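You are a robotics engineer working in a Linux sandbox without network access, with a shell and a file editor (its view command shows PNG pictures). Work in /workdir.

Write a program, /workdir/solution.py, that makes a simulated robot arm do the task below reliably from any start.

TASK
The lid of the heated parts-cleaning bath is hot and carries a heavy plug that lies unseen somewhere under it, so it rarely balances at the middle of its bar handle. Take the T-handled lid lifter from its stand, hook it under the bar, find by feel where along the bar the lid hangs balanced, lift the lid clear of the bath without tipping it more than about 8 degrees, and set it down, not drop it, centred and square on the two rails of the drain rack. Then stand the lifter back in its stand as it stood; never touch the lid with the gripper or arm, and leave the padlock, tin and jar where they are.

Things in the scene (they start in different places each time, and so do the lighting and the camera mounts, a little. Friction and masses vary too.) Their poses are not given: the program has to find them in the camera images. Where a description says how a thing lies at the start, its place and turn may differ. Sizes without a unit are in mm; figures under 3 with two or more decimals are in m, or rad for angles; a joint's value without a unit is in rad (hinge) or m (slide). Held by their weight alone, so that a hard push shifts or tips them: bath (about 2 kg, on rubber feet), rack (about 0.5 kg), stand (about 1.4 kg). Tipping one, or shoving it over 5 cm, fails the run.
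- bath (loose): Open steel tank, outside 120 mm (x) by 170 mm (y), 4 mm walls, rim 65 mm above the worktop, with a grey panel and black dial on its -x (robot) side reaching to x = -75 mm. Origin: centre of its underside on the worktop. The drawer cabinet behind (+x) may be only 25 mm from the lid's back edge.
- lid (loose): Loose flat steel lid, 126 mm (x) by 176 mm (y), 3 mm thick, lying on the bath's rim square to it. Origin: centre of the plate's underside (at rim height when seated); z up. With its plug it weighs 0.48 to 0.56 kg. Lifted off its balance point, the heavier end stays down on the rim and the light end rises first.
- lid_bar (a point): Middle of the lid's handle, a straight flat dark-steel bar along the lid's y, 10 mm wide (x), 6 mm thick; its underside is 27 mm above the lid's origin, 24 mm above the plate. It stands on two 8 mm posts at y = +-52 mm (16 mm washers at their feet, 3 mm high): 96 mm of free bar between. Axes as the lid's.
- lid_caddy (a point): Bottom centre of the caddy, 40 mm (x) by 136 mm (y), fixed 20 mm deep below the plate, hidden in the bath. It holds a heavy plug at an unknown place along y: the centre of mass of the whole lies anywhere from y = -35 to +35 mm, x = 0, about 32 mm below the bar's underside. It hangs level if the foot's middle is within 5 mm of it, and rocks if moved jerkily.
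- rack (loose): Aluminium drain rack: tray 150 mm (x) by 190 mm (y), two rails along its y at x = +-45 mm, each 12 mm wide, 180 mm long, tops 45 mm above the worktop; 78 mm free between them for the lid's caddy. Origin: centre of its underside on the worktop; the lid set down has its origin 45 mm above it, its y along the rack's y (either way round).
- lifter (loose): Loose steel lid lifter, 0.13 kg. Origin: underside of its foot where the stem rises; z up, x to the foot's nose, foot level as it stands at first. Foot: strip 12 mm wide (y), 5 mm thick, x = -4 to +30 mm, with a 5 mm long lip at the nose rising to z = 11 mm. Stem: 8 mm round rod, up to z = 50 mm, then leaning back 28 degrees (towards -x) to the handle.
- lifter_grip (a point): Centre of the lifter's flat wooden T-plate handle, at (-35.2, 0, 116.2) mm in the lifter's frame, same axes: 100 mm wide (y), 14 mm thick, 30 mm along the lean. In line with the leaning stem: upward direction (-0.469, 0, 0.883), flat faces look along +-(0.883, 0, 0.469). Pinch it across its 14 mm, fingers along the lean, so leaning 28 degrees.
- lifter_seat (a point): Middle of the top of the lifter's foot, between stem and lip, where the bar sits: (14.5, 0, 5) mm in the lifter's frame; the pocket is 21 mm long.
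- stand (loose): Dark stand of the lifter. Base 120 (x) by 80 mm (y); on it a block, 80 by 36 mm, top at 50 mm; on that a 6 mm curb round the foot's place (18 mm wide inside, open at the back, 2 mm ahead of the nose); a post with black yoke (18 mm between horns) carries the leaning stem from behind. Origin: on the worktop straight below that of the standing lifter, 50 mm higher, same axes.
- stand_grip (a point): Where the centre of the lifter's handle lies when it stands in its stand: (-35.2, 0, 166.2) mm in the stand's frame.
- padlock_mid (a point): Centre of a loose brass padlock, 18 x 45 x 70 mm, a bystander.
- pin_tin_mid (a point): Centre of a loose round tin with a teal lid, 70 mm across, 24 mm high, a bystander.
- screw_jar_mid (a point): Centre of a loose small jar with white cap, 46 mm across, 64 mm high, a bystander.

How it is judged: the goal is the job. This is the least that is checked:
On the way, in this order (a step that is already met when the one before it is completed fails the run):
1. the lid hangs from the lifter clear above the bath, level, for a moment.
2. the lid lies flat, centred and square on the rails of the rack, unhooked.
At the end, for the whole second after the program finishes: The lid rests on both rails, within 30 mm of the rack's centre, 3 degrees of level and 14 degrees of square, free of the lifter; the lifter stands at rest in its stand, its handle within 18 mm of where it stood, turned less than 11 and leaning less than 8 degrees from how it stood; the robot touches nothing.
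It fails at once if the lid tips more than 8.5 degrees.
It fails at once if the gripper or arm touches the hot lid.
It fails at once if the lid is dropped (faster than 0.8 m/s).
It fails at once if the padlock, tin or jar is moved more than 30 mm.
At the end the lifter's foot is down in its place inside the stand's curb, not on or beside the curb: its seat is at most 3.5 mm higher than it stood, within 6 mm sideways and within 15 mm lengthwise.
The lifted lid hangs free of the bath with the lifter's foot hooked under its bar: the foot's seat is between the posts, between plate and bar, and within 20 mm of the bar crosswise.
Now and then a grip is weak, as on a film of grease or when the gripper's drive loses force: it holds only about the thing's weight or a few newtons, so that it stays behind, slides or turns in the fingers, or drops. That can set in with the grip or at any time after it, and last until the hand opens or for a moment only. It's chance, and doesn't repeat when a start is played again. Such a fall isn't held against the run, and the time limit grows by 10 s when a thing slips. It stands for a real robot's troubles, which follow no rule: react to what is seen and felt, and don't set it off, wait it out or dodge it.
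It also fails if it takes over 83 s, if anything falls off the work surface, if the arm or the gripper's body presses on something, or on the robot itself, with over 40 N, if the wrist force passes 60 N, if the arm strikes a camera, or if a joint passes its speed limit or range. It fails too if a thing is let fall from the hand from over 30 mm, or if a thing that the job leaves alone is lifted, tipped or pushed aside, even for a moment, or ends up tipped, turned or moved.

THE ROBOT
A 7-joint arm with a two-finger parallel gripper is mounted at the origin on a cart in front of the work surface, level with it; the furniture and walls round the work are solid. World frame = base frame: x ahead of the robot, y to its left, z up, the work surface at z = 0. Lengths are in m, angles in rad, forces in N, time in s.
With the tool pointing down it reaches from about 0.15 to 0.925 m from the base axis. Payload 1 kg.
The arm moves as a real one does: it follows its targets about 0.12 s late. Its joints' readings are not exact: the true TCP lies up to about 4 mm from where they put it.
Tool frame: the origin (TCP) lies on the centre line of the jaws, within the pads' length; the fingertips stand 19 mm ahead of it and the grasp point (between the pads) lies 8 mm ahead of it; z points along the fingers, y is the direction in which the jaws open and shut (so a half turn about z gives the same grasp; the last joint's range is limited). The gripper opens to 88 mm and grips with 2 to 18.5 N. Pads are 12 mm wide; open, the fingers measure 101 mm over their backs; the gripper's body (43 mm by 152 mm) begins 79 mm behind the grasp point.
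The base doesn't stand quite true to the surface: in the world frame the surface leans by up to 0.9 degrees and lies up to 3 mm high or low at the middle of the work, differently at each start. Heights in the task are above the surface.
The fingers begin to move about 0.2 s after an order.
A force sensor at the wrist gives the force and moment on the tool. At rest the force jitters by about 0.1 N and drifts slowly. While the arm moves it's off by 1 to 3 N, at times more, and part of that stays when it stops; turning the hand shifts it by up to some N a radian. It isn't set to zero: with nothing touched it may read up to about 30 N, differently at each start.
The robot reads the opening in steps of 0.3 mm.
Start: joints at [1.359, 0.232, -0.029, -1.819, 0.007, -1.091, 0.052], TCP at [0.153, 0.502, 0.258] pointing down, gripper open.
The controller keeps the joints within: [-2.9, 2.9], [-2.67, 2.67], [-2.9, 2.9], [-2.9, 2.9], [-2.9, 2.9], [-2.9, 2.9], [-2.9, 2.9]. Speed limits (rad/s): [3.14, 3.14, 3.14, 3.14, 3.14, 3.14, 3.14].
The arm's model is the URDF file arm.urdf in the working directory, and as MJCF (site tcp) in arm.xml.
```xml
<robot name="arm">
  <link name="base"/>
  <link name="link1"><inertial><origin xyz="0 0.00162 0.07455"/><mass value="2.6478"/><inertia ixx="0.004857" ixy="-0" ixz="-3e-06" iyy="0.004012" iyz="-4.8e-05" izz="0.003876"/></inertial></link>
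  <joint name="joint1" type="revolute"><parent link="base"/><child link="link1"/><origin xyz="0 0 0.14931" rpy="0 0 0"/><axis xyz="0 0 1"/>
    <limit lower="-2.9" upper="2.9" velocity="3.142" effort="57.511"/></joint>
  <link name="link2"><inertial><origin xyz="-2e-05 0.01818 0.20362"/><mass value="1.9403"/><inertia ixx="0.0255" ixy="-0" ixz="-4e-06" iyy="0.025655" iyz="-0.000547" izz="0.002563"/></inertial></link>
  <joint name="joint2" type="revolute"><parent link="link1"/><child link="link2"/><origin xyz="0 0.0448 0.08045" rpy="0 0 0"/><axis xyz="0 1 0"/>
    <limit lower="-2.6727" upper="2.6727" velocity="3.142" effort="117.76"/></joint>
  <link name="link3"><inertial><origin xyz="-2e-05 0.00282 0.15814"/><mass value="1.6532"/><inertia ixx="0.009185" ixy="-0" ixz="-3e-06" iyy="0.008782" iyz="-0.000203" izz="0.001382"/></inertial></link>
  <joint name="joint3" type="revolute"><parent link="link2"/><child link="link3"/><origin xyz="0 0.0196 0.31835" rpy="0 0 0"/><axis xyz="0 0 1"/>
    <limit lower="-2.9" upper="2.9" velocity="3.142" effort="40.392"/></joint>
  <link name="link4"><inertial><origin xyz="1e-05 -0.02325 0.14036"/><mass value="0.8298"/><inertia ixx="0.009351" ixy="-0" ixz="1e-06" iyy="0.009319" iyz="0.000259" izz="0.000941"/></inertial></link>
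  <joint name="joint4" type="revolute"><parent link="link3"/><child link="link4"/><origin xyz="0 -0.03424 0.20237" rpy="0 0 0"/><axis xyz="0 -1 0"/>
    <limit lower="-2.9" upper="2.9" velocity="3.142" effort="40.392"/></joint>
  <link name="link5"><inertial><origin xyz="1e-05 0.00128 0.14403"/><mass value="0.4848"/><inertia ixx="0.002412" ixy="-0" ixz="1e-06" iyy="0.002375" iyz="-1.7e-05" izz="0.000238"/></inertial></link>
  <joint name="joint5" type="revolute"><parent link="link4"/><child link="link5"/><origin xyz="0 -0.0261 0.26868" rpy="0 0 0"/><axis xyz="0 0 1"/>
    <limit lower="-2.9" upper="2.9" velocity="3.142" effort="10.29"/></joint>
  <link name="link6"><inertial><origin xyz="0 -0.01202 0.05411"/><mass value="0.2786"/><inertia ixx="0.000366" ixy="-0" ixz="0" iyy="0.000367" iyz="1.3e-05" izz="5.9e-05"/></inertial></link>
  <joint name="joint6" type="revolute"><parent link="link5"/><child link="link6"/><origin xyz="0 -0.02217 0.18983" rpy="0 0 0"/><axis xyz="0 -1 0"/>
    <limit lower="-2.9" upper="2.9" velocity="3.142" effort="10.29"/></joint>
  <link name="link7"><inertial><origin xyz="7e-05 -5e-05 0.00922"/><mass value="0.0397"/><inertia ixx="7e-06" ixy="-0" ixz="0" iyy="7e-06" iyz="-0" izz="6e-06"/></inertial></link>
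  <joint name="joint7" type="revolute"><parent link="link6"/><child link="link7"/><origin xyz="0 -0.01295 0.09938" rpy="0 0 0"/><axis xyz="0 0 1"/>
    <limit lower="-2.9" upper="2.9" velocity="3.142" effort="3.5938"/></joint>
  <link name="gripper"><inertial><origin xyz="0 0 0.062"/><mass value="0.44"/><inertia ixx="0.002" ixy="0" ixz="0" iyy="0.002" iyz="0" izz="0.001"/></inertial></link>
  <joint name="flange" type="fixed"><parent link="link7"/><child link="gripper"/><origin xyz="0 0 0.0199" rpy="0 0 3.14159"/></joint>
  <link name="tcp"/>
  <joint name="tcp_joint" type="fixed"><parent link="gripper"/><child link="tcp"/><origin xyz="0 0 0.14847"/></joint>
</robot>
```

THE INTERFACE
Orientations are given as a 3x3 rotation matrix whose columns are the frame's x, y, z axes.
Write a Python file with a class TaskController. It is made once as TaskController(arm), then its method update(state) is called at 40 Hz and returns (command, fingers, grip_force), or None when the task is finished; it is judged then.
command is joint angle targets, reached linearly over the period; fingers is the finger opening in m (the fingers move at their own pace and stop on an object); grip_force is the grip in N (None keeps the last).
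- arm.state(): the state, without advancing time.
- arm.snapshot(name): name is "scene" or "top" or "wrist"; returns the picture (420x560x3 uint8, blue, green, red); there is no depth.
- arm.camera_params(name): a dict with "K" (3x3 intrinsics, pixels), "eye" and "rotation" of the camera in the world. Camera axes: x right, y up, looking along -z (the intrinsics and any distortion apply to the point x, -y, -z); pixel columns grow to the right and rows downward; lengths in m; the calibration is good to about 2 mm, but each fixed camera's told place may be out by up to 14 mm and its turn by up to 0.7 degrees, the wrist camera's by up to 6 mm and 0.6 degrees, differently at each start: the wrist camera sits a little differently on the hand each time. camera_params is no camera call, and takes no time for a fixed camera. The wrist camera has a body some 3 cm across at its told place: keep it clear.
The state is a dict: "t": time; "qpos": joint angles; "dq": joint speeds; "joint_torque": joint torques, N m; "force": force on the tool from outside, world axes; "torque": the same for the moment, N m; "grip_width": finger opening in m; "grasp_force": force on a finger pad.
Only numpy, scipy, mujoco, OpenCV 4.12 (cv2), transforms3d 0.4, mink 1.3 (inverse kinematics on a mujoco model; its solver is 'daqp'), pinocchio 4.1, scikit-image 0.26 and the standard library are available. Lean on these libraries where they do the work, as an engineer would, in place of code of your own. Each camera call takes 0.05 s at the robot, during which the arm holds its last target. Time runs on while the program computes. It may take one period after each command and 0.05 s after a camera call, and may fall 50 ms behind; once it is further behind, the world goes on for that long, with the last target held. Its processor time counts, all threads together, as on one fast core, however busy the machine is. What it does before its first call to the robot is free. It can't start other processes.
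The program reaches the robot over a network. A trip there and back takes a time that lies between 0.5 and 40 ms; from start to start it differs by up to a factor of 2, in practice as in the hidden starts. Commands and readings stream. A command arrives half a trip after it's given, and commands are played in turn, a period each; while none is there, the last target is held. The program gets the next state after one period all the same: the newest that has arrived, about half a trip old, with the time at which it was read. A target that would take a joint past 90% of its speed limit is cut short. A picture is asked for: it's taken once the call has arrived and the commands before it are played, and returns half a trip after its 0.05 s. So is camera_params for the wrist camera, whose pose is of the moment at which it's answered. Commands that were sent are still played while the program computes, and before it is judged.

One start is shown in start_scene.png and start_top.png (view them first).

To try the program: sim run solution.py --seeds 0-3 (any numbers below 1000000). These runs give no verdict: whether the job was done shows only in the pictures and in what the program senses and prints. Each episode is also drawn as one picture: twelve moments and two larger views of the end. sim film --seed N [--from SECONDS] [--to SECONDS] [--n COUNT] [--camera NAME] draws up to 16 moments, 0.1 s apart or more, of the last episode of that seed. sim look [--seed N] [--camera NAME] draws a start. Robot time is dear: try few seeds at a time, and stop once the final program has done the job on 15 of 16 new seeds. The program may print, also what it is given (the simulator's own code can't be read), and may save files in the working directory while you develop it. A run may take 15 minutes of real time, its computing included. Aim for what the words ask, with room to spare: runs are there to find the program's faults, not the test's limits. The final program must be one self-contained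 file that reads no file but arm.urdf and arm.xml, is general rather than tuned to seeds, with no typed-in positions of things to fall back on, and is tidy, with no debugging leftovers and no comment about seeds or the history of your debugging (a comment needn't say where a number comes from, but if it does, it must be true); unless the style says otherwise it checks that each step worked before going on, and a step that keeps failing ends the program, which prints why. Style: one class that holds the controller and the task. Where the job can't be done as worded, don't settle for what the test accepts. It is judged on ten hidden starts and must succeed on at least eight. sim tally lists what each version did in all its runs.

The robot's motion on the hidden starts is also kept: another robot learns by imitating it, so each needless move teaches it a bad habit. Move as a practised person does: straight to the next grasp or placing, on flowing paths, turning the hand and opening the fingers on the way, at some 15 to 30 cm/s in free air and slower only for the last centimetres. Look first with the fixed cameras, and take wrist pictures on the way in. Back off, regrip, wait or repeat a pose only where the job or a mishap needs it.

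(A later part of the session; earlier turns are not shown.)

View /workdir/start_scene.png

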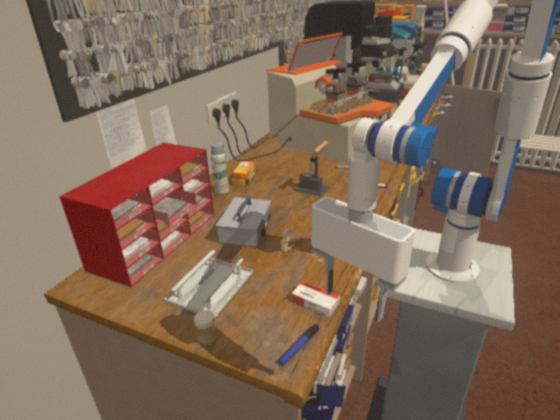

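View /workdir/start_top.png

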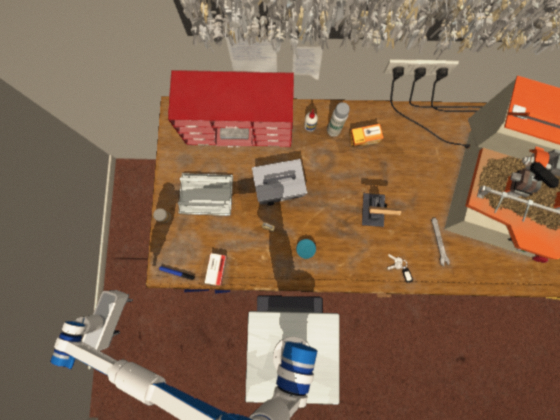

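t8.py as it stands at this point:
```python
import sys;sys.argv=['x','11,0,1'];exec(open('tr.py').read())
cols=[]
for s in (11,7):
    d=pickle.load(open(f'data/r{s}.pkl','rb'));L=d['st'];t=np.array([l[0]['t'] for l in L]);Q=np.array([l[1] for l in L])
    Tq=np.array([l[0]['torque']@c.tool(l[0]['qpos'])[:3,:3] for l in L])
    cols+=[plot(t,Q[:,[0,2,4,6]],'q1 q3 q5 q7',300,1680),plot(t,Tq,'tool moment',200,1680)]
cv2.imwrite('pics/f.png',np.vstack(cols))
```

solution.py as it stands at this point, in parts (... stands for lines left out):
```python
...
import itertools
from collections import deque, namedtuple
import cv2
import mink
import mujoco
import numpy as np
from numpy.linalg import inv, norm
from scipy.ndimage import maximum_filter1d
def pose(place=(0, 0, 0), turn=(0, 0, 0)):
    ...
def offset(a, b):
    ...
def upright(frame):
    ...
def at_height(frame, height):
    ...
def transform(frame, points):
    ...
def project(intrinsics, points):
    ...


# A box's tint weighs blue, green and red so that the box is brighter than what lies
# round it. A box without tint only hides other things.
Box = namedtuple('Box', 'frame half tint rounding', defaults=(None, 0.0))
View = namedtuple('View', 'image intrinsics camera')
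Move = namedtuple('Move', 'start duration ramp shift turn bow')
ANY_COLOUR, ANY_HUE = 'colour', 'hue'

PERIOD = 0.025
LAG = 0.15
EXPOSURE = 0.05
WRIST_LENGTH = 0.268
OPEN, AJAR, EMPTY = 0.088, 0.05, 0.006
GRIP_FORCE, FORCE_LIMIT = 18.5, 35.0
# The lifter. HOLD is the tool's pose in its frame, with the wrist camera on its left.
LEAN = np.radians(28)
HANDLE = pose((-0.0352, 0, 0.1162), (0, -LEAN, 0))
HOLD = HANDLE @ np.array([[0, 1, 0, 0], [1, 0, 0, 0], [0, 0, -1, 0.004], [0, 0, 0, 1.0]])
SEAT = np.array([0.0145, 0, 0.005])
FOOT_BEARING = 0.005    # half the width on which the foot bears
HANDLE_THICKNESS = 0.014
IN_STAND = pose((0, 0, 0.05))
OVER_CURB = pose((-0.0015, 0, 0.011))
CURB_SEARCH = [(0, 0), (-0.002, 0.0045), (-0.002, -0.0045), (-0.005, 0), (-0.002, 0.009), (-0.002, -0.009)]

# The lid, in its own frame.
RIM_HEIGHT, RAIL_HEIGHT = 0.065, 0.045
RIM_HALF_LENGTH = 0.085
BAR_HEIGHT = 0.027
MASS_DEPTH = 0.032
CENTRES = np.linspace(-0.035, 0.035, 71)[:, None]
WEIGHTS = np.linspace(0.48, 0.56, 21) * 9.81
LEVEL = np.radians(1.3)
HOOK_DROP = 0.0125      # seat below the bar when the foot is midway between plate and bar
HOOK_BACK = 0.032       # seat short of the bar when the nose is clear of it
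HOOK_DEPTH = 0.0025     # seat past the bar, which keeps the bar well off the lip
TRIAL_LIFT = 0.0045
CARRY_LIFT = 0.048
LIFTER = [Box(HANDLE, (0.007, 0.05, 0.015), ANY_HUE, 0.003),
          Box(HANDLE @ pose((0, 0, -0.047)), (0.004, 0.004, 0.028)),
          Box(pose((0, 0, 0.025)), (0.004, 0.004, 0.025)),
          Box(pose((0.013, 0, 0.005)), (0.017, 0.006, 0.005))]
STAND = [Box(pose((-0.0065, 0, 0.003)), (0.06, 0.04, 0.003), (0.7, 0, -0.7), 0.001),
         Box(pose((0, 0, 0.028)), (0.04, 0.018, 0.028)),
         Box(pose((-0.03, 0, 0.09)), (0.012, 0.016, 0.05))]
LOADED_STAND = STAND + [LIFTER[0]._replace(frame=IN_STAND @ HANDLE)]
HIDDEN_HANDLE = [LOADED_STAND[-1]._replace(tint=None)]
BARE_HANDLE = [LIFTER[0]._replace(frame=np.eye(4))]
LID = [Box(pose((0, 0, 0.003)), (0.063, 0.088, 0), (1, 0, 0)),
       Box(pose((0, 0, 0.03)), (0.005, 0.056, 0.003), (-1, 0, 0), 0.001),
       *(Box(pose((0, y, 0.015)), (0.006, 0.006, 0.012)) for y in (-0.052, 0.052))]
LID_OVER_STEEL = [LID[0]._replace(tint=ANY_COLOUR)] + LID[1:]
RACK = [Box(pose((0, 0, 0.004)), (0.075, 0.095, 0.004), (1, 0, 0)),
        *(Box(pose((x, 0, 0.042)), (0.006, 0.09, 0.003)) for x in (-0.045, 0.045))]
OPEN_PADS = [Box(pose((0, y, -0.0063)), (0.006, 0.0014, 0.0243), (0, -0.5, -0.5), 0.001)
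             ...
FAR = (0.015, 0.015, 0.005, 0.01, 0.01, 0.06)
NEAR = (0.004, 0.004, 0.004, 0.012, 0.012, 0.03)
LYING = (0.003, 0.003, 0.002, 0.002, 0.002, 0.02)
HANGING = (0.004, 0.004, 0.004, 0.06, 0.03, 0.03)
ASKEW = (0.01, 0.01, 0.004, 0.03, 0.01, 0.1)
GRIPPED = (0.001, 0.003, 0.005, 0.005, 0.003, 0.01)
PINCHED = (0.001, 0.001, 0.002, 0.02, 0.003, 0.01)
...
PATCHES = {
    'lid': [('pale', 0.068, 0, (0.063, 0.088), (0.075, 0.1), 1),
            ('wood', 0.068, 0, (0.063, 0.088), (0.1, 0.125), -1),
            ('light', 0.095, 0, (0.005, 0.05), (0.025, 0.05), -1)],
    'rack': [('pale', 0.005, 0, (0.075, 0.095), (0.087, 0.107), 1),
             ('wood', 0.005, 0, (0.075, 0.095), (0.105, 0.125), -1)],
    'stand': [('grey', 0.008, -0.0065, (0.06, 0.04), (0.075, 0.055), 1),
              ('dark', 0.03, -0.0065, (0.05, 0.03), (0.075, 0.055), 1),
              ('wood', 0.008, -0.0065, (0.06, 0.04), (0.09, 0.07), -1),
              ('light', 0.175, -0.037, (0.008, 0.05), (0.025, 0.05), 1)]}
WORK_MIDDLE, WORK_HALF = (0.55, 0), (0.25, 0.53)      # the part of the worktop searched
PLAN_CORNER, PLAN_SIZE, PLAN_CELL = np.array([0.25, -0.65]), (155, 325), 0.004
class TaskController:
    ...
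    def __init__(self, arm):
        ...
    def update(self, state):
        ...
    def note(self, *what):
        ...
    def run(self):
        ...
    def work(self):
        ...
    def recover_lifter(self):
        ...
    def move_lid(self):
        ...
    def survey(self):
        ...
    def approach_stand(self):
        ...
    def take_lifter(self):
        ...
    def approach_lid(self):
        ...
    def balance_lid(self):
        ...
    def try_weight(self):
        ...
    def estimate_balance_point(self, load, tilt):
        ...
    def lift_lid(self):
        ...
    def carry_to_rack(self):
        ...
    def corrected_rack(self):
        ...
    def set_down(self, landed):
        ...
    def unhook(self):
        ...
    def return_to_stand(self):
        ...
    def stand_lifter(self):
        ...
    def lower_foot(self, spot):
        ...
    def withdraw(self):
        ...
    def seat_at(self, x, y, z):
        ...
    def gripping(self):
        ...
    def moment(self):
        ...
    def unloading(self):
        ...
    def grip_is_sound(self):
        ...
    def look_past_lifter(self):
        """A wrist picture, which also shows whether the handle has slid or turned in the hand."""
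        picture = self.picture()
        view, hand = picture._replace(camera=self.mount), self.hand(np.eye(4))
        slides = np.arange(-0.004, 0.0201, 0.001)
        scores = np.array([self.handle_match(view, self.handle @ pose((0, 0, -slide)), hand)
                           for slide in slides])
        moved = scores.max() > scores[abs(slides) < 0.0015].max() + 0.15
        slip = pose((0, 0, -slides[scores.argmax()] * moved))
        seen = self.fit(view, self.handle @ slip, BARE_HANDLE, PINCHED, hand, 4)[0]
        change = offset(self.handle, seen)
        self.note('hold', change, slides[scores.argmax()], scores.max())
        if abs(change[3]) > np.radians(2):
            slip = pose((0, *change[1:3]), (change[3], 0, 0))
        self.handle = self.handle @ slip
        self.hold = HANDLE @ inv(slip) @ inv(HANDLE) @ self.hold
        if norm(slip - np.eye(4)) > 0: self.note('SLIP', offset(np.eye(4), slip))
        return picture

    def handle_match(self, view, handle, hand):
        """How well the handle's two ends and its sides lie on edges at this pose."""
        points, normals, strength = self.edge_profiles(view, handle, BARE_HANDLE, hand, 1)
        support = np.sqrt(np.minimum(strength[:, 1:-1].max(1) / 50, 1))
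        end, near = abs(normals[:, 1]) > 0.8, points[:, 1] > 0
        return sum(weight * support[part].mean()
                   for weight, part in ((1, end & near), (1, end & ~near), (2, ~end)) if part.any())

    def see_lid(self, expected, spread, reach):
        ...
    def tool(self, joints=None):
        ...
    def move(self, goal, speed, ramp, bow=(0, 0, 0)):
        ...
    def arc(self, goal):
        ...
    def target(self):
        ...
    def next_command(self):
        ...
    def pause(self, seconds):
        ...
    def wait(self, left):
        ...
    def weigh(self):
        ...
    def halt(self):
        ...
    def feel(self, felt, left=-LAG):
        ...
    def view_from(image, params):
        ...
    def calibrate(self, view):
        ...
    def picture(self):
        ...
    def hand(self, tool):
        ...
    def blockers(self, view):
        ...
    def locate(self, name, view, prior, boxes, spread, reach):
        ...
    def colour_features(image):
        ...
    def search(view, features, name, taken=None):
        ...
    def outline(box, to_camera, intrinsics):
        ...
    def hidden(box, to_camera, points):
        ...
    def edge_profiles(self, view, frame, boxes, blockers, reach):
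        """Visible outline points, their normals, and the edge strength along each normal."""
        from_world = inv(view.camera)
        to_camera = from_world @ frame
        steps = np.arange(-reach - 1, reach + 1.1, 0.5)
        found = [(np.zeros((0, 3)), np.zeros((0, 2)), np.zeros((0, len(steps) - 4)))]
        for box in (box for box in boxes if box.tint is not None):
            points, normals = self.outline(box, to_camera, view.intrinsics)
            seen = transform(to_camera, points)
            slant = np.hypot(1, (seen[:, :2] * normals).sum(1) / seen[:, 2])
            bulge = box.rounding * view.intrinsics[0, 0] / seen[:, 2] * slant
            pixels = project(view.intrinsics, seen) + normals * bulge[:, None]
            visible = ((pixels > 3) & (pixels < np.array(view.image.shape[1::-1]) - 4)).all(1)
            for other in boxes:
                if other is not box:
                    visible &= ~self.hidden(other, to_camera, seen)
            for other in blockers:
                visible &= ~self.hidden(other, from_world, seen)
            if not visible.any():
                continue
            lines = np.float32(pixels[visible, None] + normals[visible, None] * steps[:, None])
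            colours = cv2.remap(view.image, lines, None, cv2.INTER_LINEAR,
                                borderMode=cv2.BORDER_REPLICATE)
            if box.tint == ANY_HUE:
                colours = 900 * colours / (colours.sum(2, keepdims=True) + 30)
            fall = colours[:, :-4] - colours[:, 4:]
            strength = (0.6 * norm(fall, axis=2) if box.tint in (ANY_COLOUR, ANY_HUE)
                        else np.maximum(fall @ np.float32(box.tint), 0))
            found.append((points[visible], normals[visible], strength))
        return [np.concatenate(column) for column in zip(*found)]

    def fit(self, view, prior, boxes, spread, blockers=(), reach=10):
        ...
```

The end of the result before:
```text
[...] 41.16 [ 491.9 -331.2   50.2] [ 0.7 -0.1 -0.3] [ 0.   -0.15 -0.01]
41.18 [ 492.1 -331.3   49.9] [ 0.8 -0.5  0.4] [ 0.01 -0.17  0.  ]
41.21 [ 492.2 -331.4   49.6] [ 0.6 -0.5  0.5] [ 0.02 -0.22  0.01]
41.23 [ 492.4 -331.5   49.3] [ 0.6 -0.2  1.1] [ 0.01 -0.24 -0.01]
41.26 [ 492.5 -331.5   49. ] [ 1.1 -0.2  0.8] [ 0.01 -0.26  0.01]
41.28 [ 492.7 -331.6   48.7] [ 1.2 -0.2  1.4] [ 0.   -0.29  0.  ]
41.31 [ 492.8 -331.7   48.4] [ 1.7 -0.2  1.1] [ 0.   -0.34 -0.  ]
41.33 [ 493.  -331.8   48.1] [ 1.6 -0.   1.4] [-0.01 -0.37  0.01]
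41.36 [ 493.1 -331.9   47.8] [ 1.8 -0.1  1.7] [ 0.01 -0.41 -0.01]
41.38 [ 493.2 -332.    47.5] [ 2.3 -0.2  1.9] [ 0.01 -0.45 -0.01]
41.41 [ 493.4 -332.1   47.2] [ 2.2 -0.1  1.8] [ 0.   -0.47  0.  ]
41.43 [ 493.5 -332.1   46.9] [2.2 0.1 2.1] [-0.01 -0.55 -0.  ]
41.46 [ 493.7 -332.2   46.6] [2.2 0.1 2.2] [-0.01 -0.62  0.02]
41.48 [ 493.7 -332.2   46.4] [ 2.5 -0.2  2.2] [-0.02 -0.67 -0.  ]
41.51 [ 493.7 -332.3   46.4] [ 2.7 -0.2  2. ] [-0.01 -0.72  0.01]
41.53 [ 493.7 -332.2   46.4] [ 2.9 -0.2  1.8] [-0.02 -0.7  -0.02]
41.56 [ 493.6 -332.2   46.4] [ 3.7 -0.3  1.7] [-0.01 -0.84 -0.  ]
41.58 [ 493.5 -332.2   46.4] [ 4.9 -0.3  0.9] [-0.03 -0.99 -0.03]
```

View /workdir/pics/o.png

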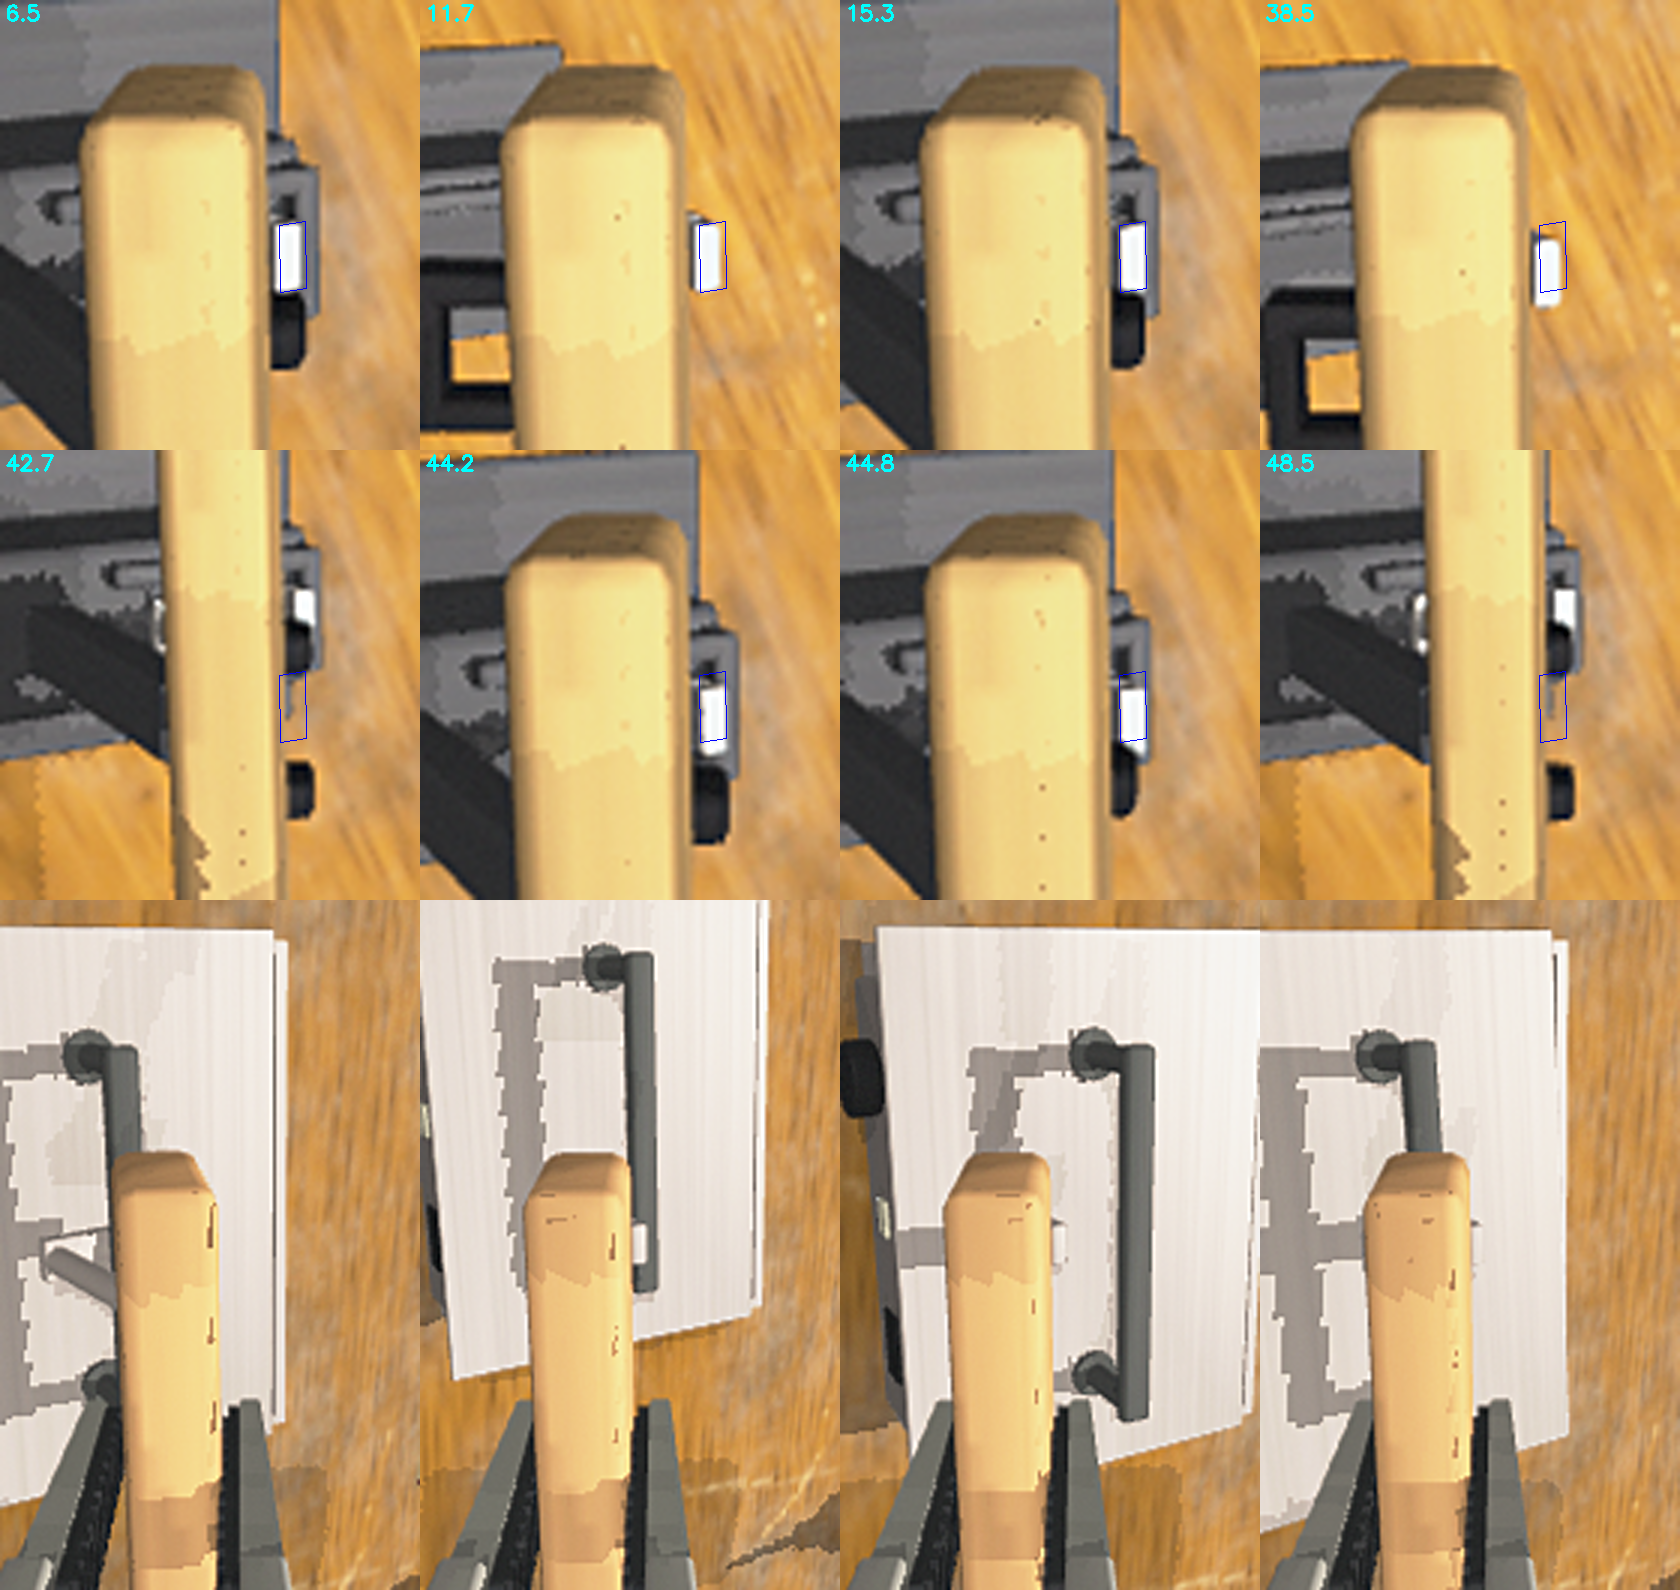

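```bash
cd /workdir; cat > e6.py <<'E'
exec(open('ed.py').read())
rep("ANY_COLOUR, ANY_HUE = 'colour', 'hue'","ANY_COLOUR, ANY_HUE, BACKDROP = 'colour', 'hue', 'backdrop'")
rep("visible &= ~self.hidden(other, from_world, seen)","visible &= ~self.hidden(other, from_world, seen * (2 if other.tint == BACKDROP else 1))")
rep("    def handle_match(",'''    def see_foot(self, view):
        """Correct the foot's sideways place from its heel and nose, which show beside the handle."""
        blue, _, red = cv2.split(view.image)
        steel = np.clip(2 * blue - red - 90, 0, 100)
        aside = np.arange(-36, 37) * 0.0005
        strips = [[(x, y, z) for y in aside] for x, z in FOOT_ENDS]
        pixels = project(self.intrinsics, transform(inv(self.hold @ self.mount), strips))
        profile = cv2.remap(steel, np.float32(pixels), None, cv2.INTER_LINEAR).sum(0)
        match = np.convolve(profile, np.r_[[-1.5] * 4, [0.5] * 25, [-1.5] * 4] / 12, 'valid')
        shift = aside[16:-16][match.argmax()]
        self.note('foot', shift, match.max())
        if match.max() > 30:
            self.shift_in_hand(pose(turn=(shift / norm(HANDLE[:3, 3] - SEAT), 0, 0)))

    def shift_in_hand(self, slip):
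        """Take note that the lifter has moved by this much, in its handle's frame."""
        self.hold = HANDLE @ inv(slip) @ inv(HANDLE) @ self.hold

    def handle_match(''')
rep("        self.hold = HANDLE @ inv(slip) @ inv(HANDLE) @ self.hold\n        if norm","        self.shift_in_hand(slip)\n        if norm")
rep("IN_STAND = pose","FOOT_ENDS = [(x * 0.001, 0.005) for x in range(-5, 1)] + [(x * 0.001, 0.011) for x in range(25, 31)]\nIN_STAND = pose")
save()
E
python e6.py; cat > t16.py <<'E'
from solution import *
import pickle,glob
np.set_printoptions(precision=1,suppress=True,linewidth=220)
c=TaskController(None);U=[1e3]*3+[57.3]*3
for s in list(range(0,28)):
    d=pickle.load(open(f'data/r{s}.pkl','rb'));K=c.intrinsics=d['params'][1][1]['K'];c.mount=d['mount'];o=[]
    V=lambda k,cam:View(cv2.GaussianBlur(np.float32(d['pics'][k][2]),(0,0),.7),K,cam)
    c.note=lambda *w:o.append('%.1f(%.0f)'%(w[1]*1e3,w[2]))
    ks=[f[0] for f in d['fits'] if len(f[4])==1 and f[4][0][1]==(0.007, 0.05, 0.015) and not any(g[0]==f[0] and len(g[4])==4 for g in d['fits'])]
    for k in sorted(set(ks)): c.hold=HOLD;c.see_foot(V(k,None))
    print(s,'foot',*o)
    L=[f for f in d['fits'] if len(f[4])==4 and f[4][0][1]==(0.063, 0.088, 0) and f[4][0][2]==(1,0,0) and f[0]>1]
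    bath=L[1][8][0];o=[]
    for k,K,cam,prior,boxes,spread,bl,reach,(T,q) in L[2:]:
        if abs(offset(bath,T)[2])>.012: continue
        T2,q2=c.fit(V(k,cam),prior,LID,spread,[Box(*b) for b in bl]+[Box(bath,(.0585,.0835,-.001),BACKDROP)],reach)
        print('      ',offset(bath,T)*U,offset(bath,T2)*U,'%.2f %.2f'%(q,q2))
E
python t16.py
```

```text
0 foot 1.5(102) 1.5(157)
       [ 0.2 -1.3  2.5 -2.4 -0.3  0.2] [ 0.1 -1.3  3.1 -2.3  0.   0.3] 0.92 0.92
       [ 0.9  1.1  2.6 -0.2  0.1  0.4] [ 0.7  1.2  3.  -0.2  0.4  0.4] 0.90 0.90
1 foot 0.5(238) 1.0(322)
       [ 0.3 -1.1  1.4 -1.  -0.2  0.3] [ 0.2 -1.1  1.8 -1.  -0.   0.3] 1.00 1.00
       [ 3.3 -1.5  2.6 -0.1 -0.4  1.5] [ 2.8 -1.5  3.   0.  -0.7  1.5] 0.92 0.99
2 foot 0.5(157) 0.5(129)
       [ 0.1 -0.9  1.9 -2.1 -0.3  0.1] [-0.2 -0.9  2.8 -2.   0.2  0.1] 0.98 1.00
       [ 0.6  0.6  2.2 -0.7  0.7  0.4] [ 0.6  0.5  2.  -0.7  0.6  0.4] 1.00 1.00
3 foot 0.0(156) 0.0(113)
       [ 0.8 -1.2  2.8 -2.5 -0.2  0.4] [ 0.6 -1.2  3.4 -2.4  0.1  0.4] 1.00 1.00
       [2.7 0.2 2.6 0.3 0.8 1.2] [2.6 0.2 2.9 0.2 0.8 1.2] 0.92 0.98
4 foot 0.5(68) 0.5(61)
       [-0.4 -1.1  1.6 -1.4  0.5 -0.3] [-0.6 -1.1  2.2 -1.3  0.8 -0.3] 1.00 1.00
       [-0.   1.9  1.6  1.1  0.4 -0.1] [-0.1  1.9  1.9  1.1  0.6 -0.1] 1.00 1.00
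       [ 0.4  3.2  2.1  0.2  0.6 -0.2] [ 0.4  3.2  2.2  0.2  0.7 -0.2] 1.00 1.00
5 foot 0.0(90) 0.5(101)
       [ 0.1  0.2  3.1  0.8  0.6 -0.1] [ 0.1  0.2  3.1  0.8  0.6 -0.1] 1.00 1.00
6 foot 0.5(77) 0.5(118)
       [ 0.2 -1.5  3.5 -3.1 -0.3  0.1] [-0.  -1.6  4.1 -3.   0.   0.2] 1.00 1.00
       [0.6 0.5 3.4 0.3 0.6 0.6] [0.6 0.5 3.4 0.3 0.6 0.6] 1.00 1.00
7 foot -0.5(351) 0.0(342)
       [ 0.6  1.5  3.7  2.8 -0.2 -0.5] [ 0.5  1.4  4.2  2.9  0.1 -0.5] 0.98 1.00
       [ 1.7  1.5  3.2 -0.5  0.3 -1.1] [ 1.6  1.4  3.3 -0.3  0.3 -1. ] 0.91 0.99
8 foot 0.0(340) 0.0(306)
       [ 0.4  1.3  3.5  2.6 -0.2 -0.5] [ 0.3  1.3  3.8  2.7  0.  -0.5] 0.99 1.00
       [ 1.5  0.3  2.6 -2.4  0.3 -1. ] [ 1.5  0.2  2.8 -2.1  0.3 -0.9] 0.93 1.00
       [ 1.8  2.4  3.2  0.1  0.6 -1.4] [ 1.6  2.4  3.6  0.3  0.7 -1.3] 0.94 1.00
9 foot 0.0(117) 0.5(111)
       [ 0.4 -2.4  3.6 -3.2 -0.3  0.4] [ 0.3 -2.4  4.2 -3.1  0.   0.4] 1.00 1.00
       [ 1.8 -1.   4.   1.6  0.5  1.3] [ 1.6 -1.   4.3  1.6  0.6  1.3] 1.00 1.00
       [ 3.  -1.9  3.5 -0.1  0.1  1.6] [ 2.9 -1.8  3.8 -0.1  0.2  1.6] 1.00 1.00
10 foot 0.5(209) 0.5(164) 1.0(295)
       [ 0.3 -1.5  3.5 -2.7  0.2 -0. ] [ 0.3 -1.5  3.5 -2.7  0.2 -0. ] 0.98 0.98
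       [ 1.6  1.7  2.8  0.4  0.4 -0.4] [ 1.7  1.7  2.4  0.4  0.2 -0.4] 0.94 1.00
11 foot 0.5(195) 1.0(110) -0.5(242)
       [ 0.3 -1.8  3.4 -3.1 -0.5  0.1] [ 0.1 -1.8  4.1 -3.  -0.   0.1] 1.00 1.00
       [ 0.2  1.2  3.2 -0.5  0.1  0.2] [ 0.2  1.2  3.2 -0.5  0.1  0.2] 1.00 1.00
12 foot 0.0(124) 3.0(70) -0.5(133) -1.0(128) -1.0(132)
       [ 0.8  1.2  3.4  2.6 -0.4 -0.7] [ 0.7  1.2  3.7  2.7 -0.1 -0.7] 0.97 1.00
       [ 2.1  0.6  2.6 -2.3  0.7 -1.5] [ 1.8  0.5  3.  -1.8  0.7 -1.3] 0.95 0.98
       [ 3.4  2.5  3.3 -0.   0.8 -1.6] [ 3.1  2.5  3.7  0.2  0.8 -1.6] 0.98 1.00
13 foot 1.0(113) 3.5(147) 0.5(113) 0.5(60) 0.0(125)
       [ 0.1 -0.7  3.1 -1.   0.6 -0.1] [ 0.2 -0.7  2.8 -1.   0.4 -0.1] 1.00 1.00
14 foot 0.0(105) 0.0(81) 0.0(133)
       [ 0.9 -1.8  3.7 -3.  -0.2  0.7] [ 0.9 -1.8  3.7 -3.  -0.2  0.7] 0.98 0.99
       [ 2.  -1.3  4.1 -1.2  0.9  1.4] [ 2.6 -1.4  2.2 -1.2  0.1  1.4] 0.89 0.99
15 foot 0.5(301) 0.0(250) 0.5(256)
       [ 0.5  1.7  4.1  2.6 -0.4 -0.7] [ 0.4  1.7  4.5  2.7 -0.1 -0.7] 0.96 1.00
       [ 1.8  2.2  3.3 -0.8  0.9 -1.5] [ 1.6  2.1  3.7 -0.7  0.9 -1.4] 0.98 0.99
16 foot 0.0(215) 0.0(173) 0.0(274)
       [ 0.6 -1.7  3.1 -3.1 -0.3  0.5] [ 0.4 -1.8  4.  -2.9  0.2  0.6] 0.97 0.96
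       [ 1.3  0.8  3.1 -0.2  0.4  1.1] [ 1.5  0.8  3.  -0.2  0.6  1.1] 0.92 0.95
17 foot 0.5(273) 0.0(226) 0.5(252)
       [-0.2  1.5  4.   2.7 -0.2 -0.6] [-0.1  1.6  3.7  2.7 -0.4 -0.6] 0.98 1.00
       [ 0.8  2.   3.7 -0.2  0.4 -1.4] [ 0.7  1.9  3.8 -0.   0.4 -1.3] 0.91 1.00
18 foot 1.0(10) 1.0(10) 0.5(11)
       [ 0.6 -1.7  3.5 -3.1 -0.2  0.2] [ 0.5 -1.7  3.7 -3.  -0.   0.2] 0.98 0.98
       [ 2.2 -1.6  3.3 -0.1  1.1  1.1] [ 2.5 -1.6  2.9 -0.1  1.2  1.2] 0.94 1.00
19 foot 0.0(236) 0.0(213) 0.0(210)
       [ 0.4 -2.   4.  -3.  -0.2  0.6] [ 0.3 -2.   4.2 -3.  -0.1  0.6] 0.99 0.99
       [ 2.5 -1.2  2.1  0.1  0.3  1.7] [ 2.2 -1.2  2.7 -0.1  0.3  1.5] 0.88 0.92
20 foot 0.0(314) 0.5(274) 0.0(271)
       [ 0.1 -2.2  4.4 -3.1  0.2  0.1] [ 0.2 -2.2  3.8 -3.2 -0.1  0.1] 1.00 1.00
       [ 1.  -1.6  5.1  0.3  0.8 -0.3] [ 1.5 -1.6  3.1  0.2 -0.3 -0.3] 0.99 1.00
21 foot 0.5(213) 0.5(162) 0.0(191)
       [-0.3  0.1  2.7 -0.3  0.2 -0.1] [-0.4  0.1  3.  -0.3  0.4 -0.1] 1.00 1.00
22 foot 0.0(188) 0.0(149) 0.5(163)
       [ 0.1 -2.2  3.6 -3.1 -0.3  0.5] [ 0.  -2.2  3.8 -3.1 -0.2  0.5] 1.00 1.00
       [ 1.5 -2.1  3.4 -0.7  0.3  1. ] [ 1.5 -2.1  3.3 -0.7  0.3  1. ] 1.00 1.00
23 foot 1.0(206) 1.0(168) 1.0(182)
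       [ 0.3 -1.7  3.1 -3.2 -0.5  0.4] [ 0.1 -1.7  4.  -3.1  0.   0.4] 1.00 1.00
       [ 1.   0.9  3.2 -0.   0.2  0.9] [ 1.   0.9  3.2 -0.   0.2  0.9] 1.00 1.00
24 foot 0.0(446) 0.0(330) 0.5(381) -0.5(448) -1.0(383) -2.5(387) -2.5(417) -2.5(387) -3.0(438) -0.5(293)
       [ 0.2 -0.1  1.   0.2  0.2  0.1] [ 0.3 -0.   0.8  0.1  0.1  0.1] 0.99 1.00
       [ 0.2 -1.7  4.4 -2.7 -0.1  0.1] [ 0.1 -1.7  4.8 -2.6  0.1  0.1] 1.00 1.00
       [ 1.8 -0.4  4.5 -1.3  0.1  1.1] [ 1.8 -0.4  4.6 -1.3  0.1  1.1] 0.99 0.99
       [3.  1.1 4.2 0.3 0.1 1.3] [3.  1.1 4.3 0.3 0.2 1.2] 1.00 1.00
25 foot 0.5(336) 0.5(292) 6.5(127) -1.0(314) -1.0(307)
       [-3.7 -0.5  0.5 -0.5  0.8 -0.1] [-3.8 -0.5  0.4 -0.5  0.5 -0.1] 0.62 0.67
       [-4.  -0.6  0.6 -0.4  0.4 -0.1] [-4.  -0.6  0.6 -0.4  0.4 -0.1] 0.61 0.66
       [-9.3  0.6 -0.9 -0.2  0.6 -0.1] [-9.1  0.6 -0.4 -0.   0.  -0.1] 0.98 1.00
       [-8.6  0.2  1.8  0.9 -2.3  0.1] [-9.2  0.1  0.4 -0.   0.4 -0.1] 0.89 1.00
       [-8.9 -1.3  4.6 -0.1 -2.8  0.8] [-9.2 -1.3  5.8 -0.5 -1.6  0.8] 0.98 0.98
26 foot 0.5(52) 0.5(46) 0.5(50)
       [ 0.7 -1.3  3.2 -3.  -0.3  0.6] [ 0.5 -1.3  3.9 -3.   0.1  0.6] 1.00 1.00
       [ 1.1  1.3  3.5 -0.   0.5 -0.1] [ 1.2  1.3  3.3 -0.   0.4 -0.1] 1.00 1.00
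27 foot 0.0(194) 0.0(142) 1.0(202)
       [ 0.7  0.9  3.8  2.9 -0.3 -0.5] [ 0.6  0.9  3.9  2.9 -0.3 -0.5] 0.98 0.99
       [ 3.   1.2  3.3 -0.3  0.4 -1.5] [ 2.9  1.   3.6  0.1  0.4 -1.4] 0.86 1.00
```

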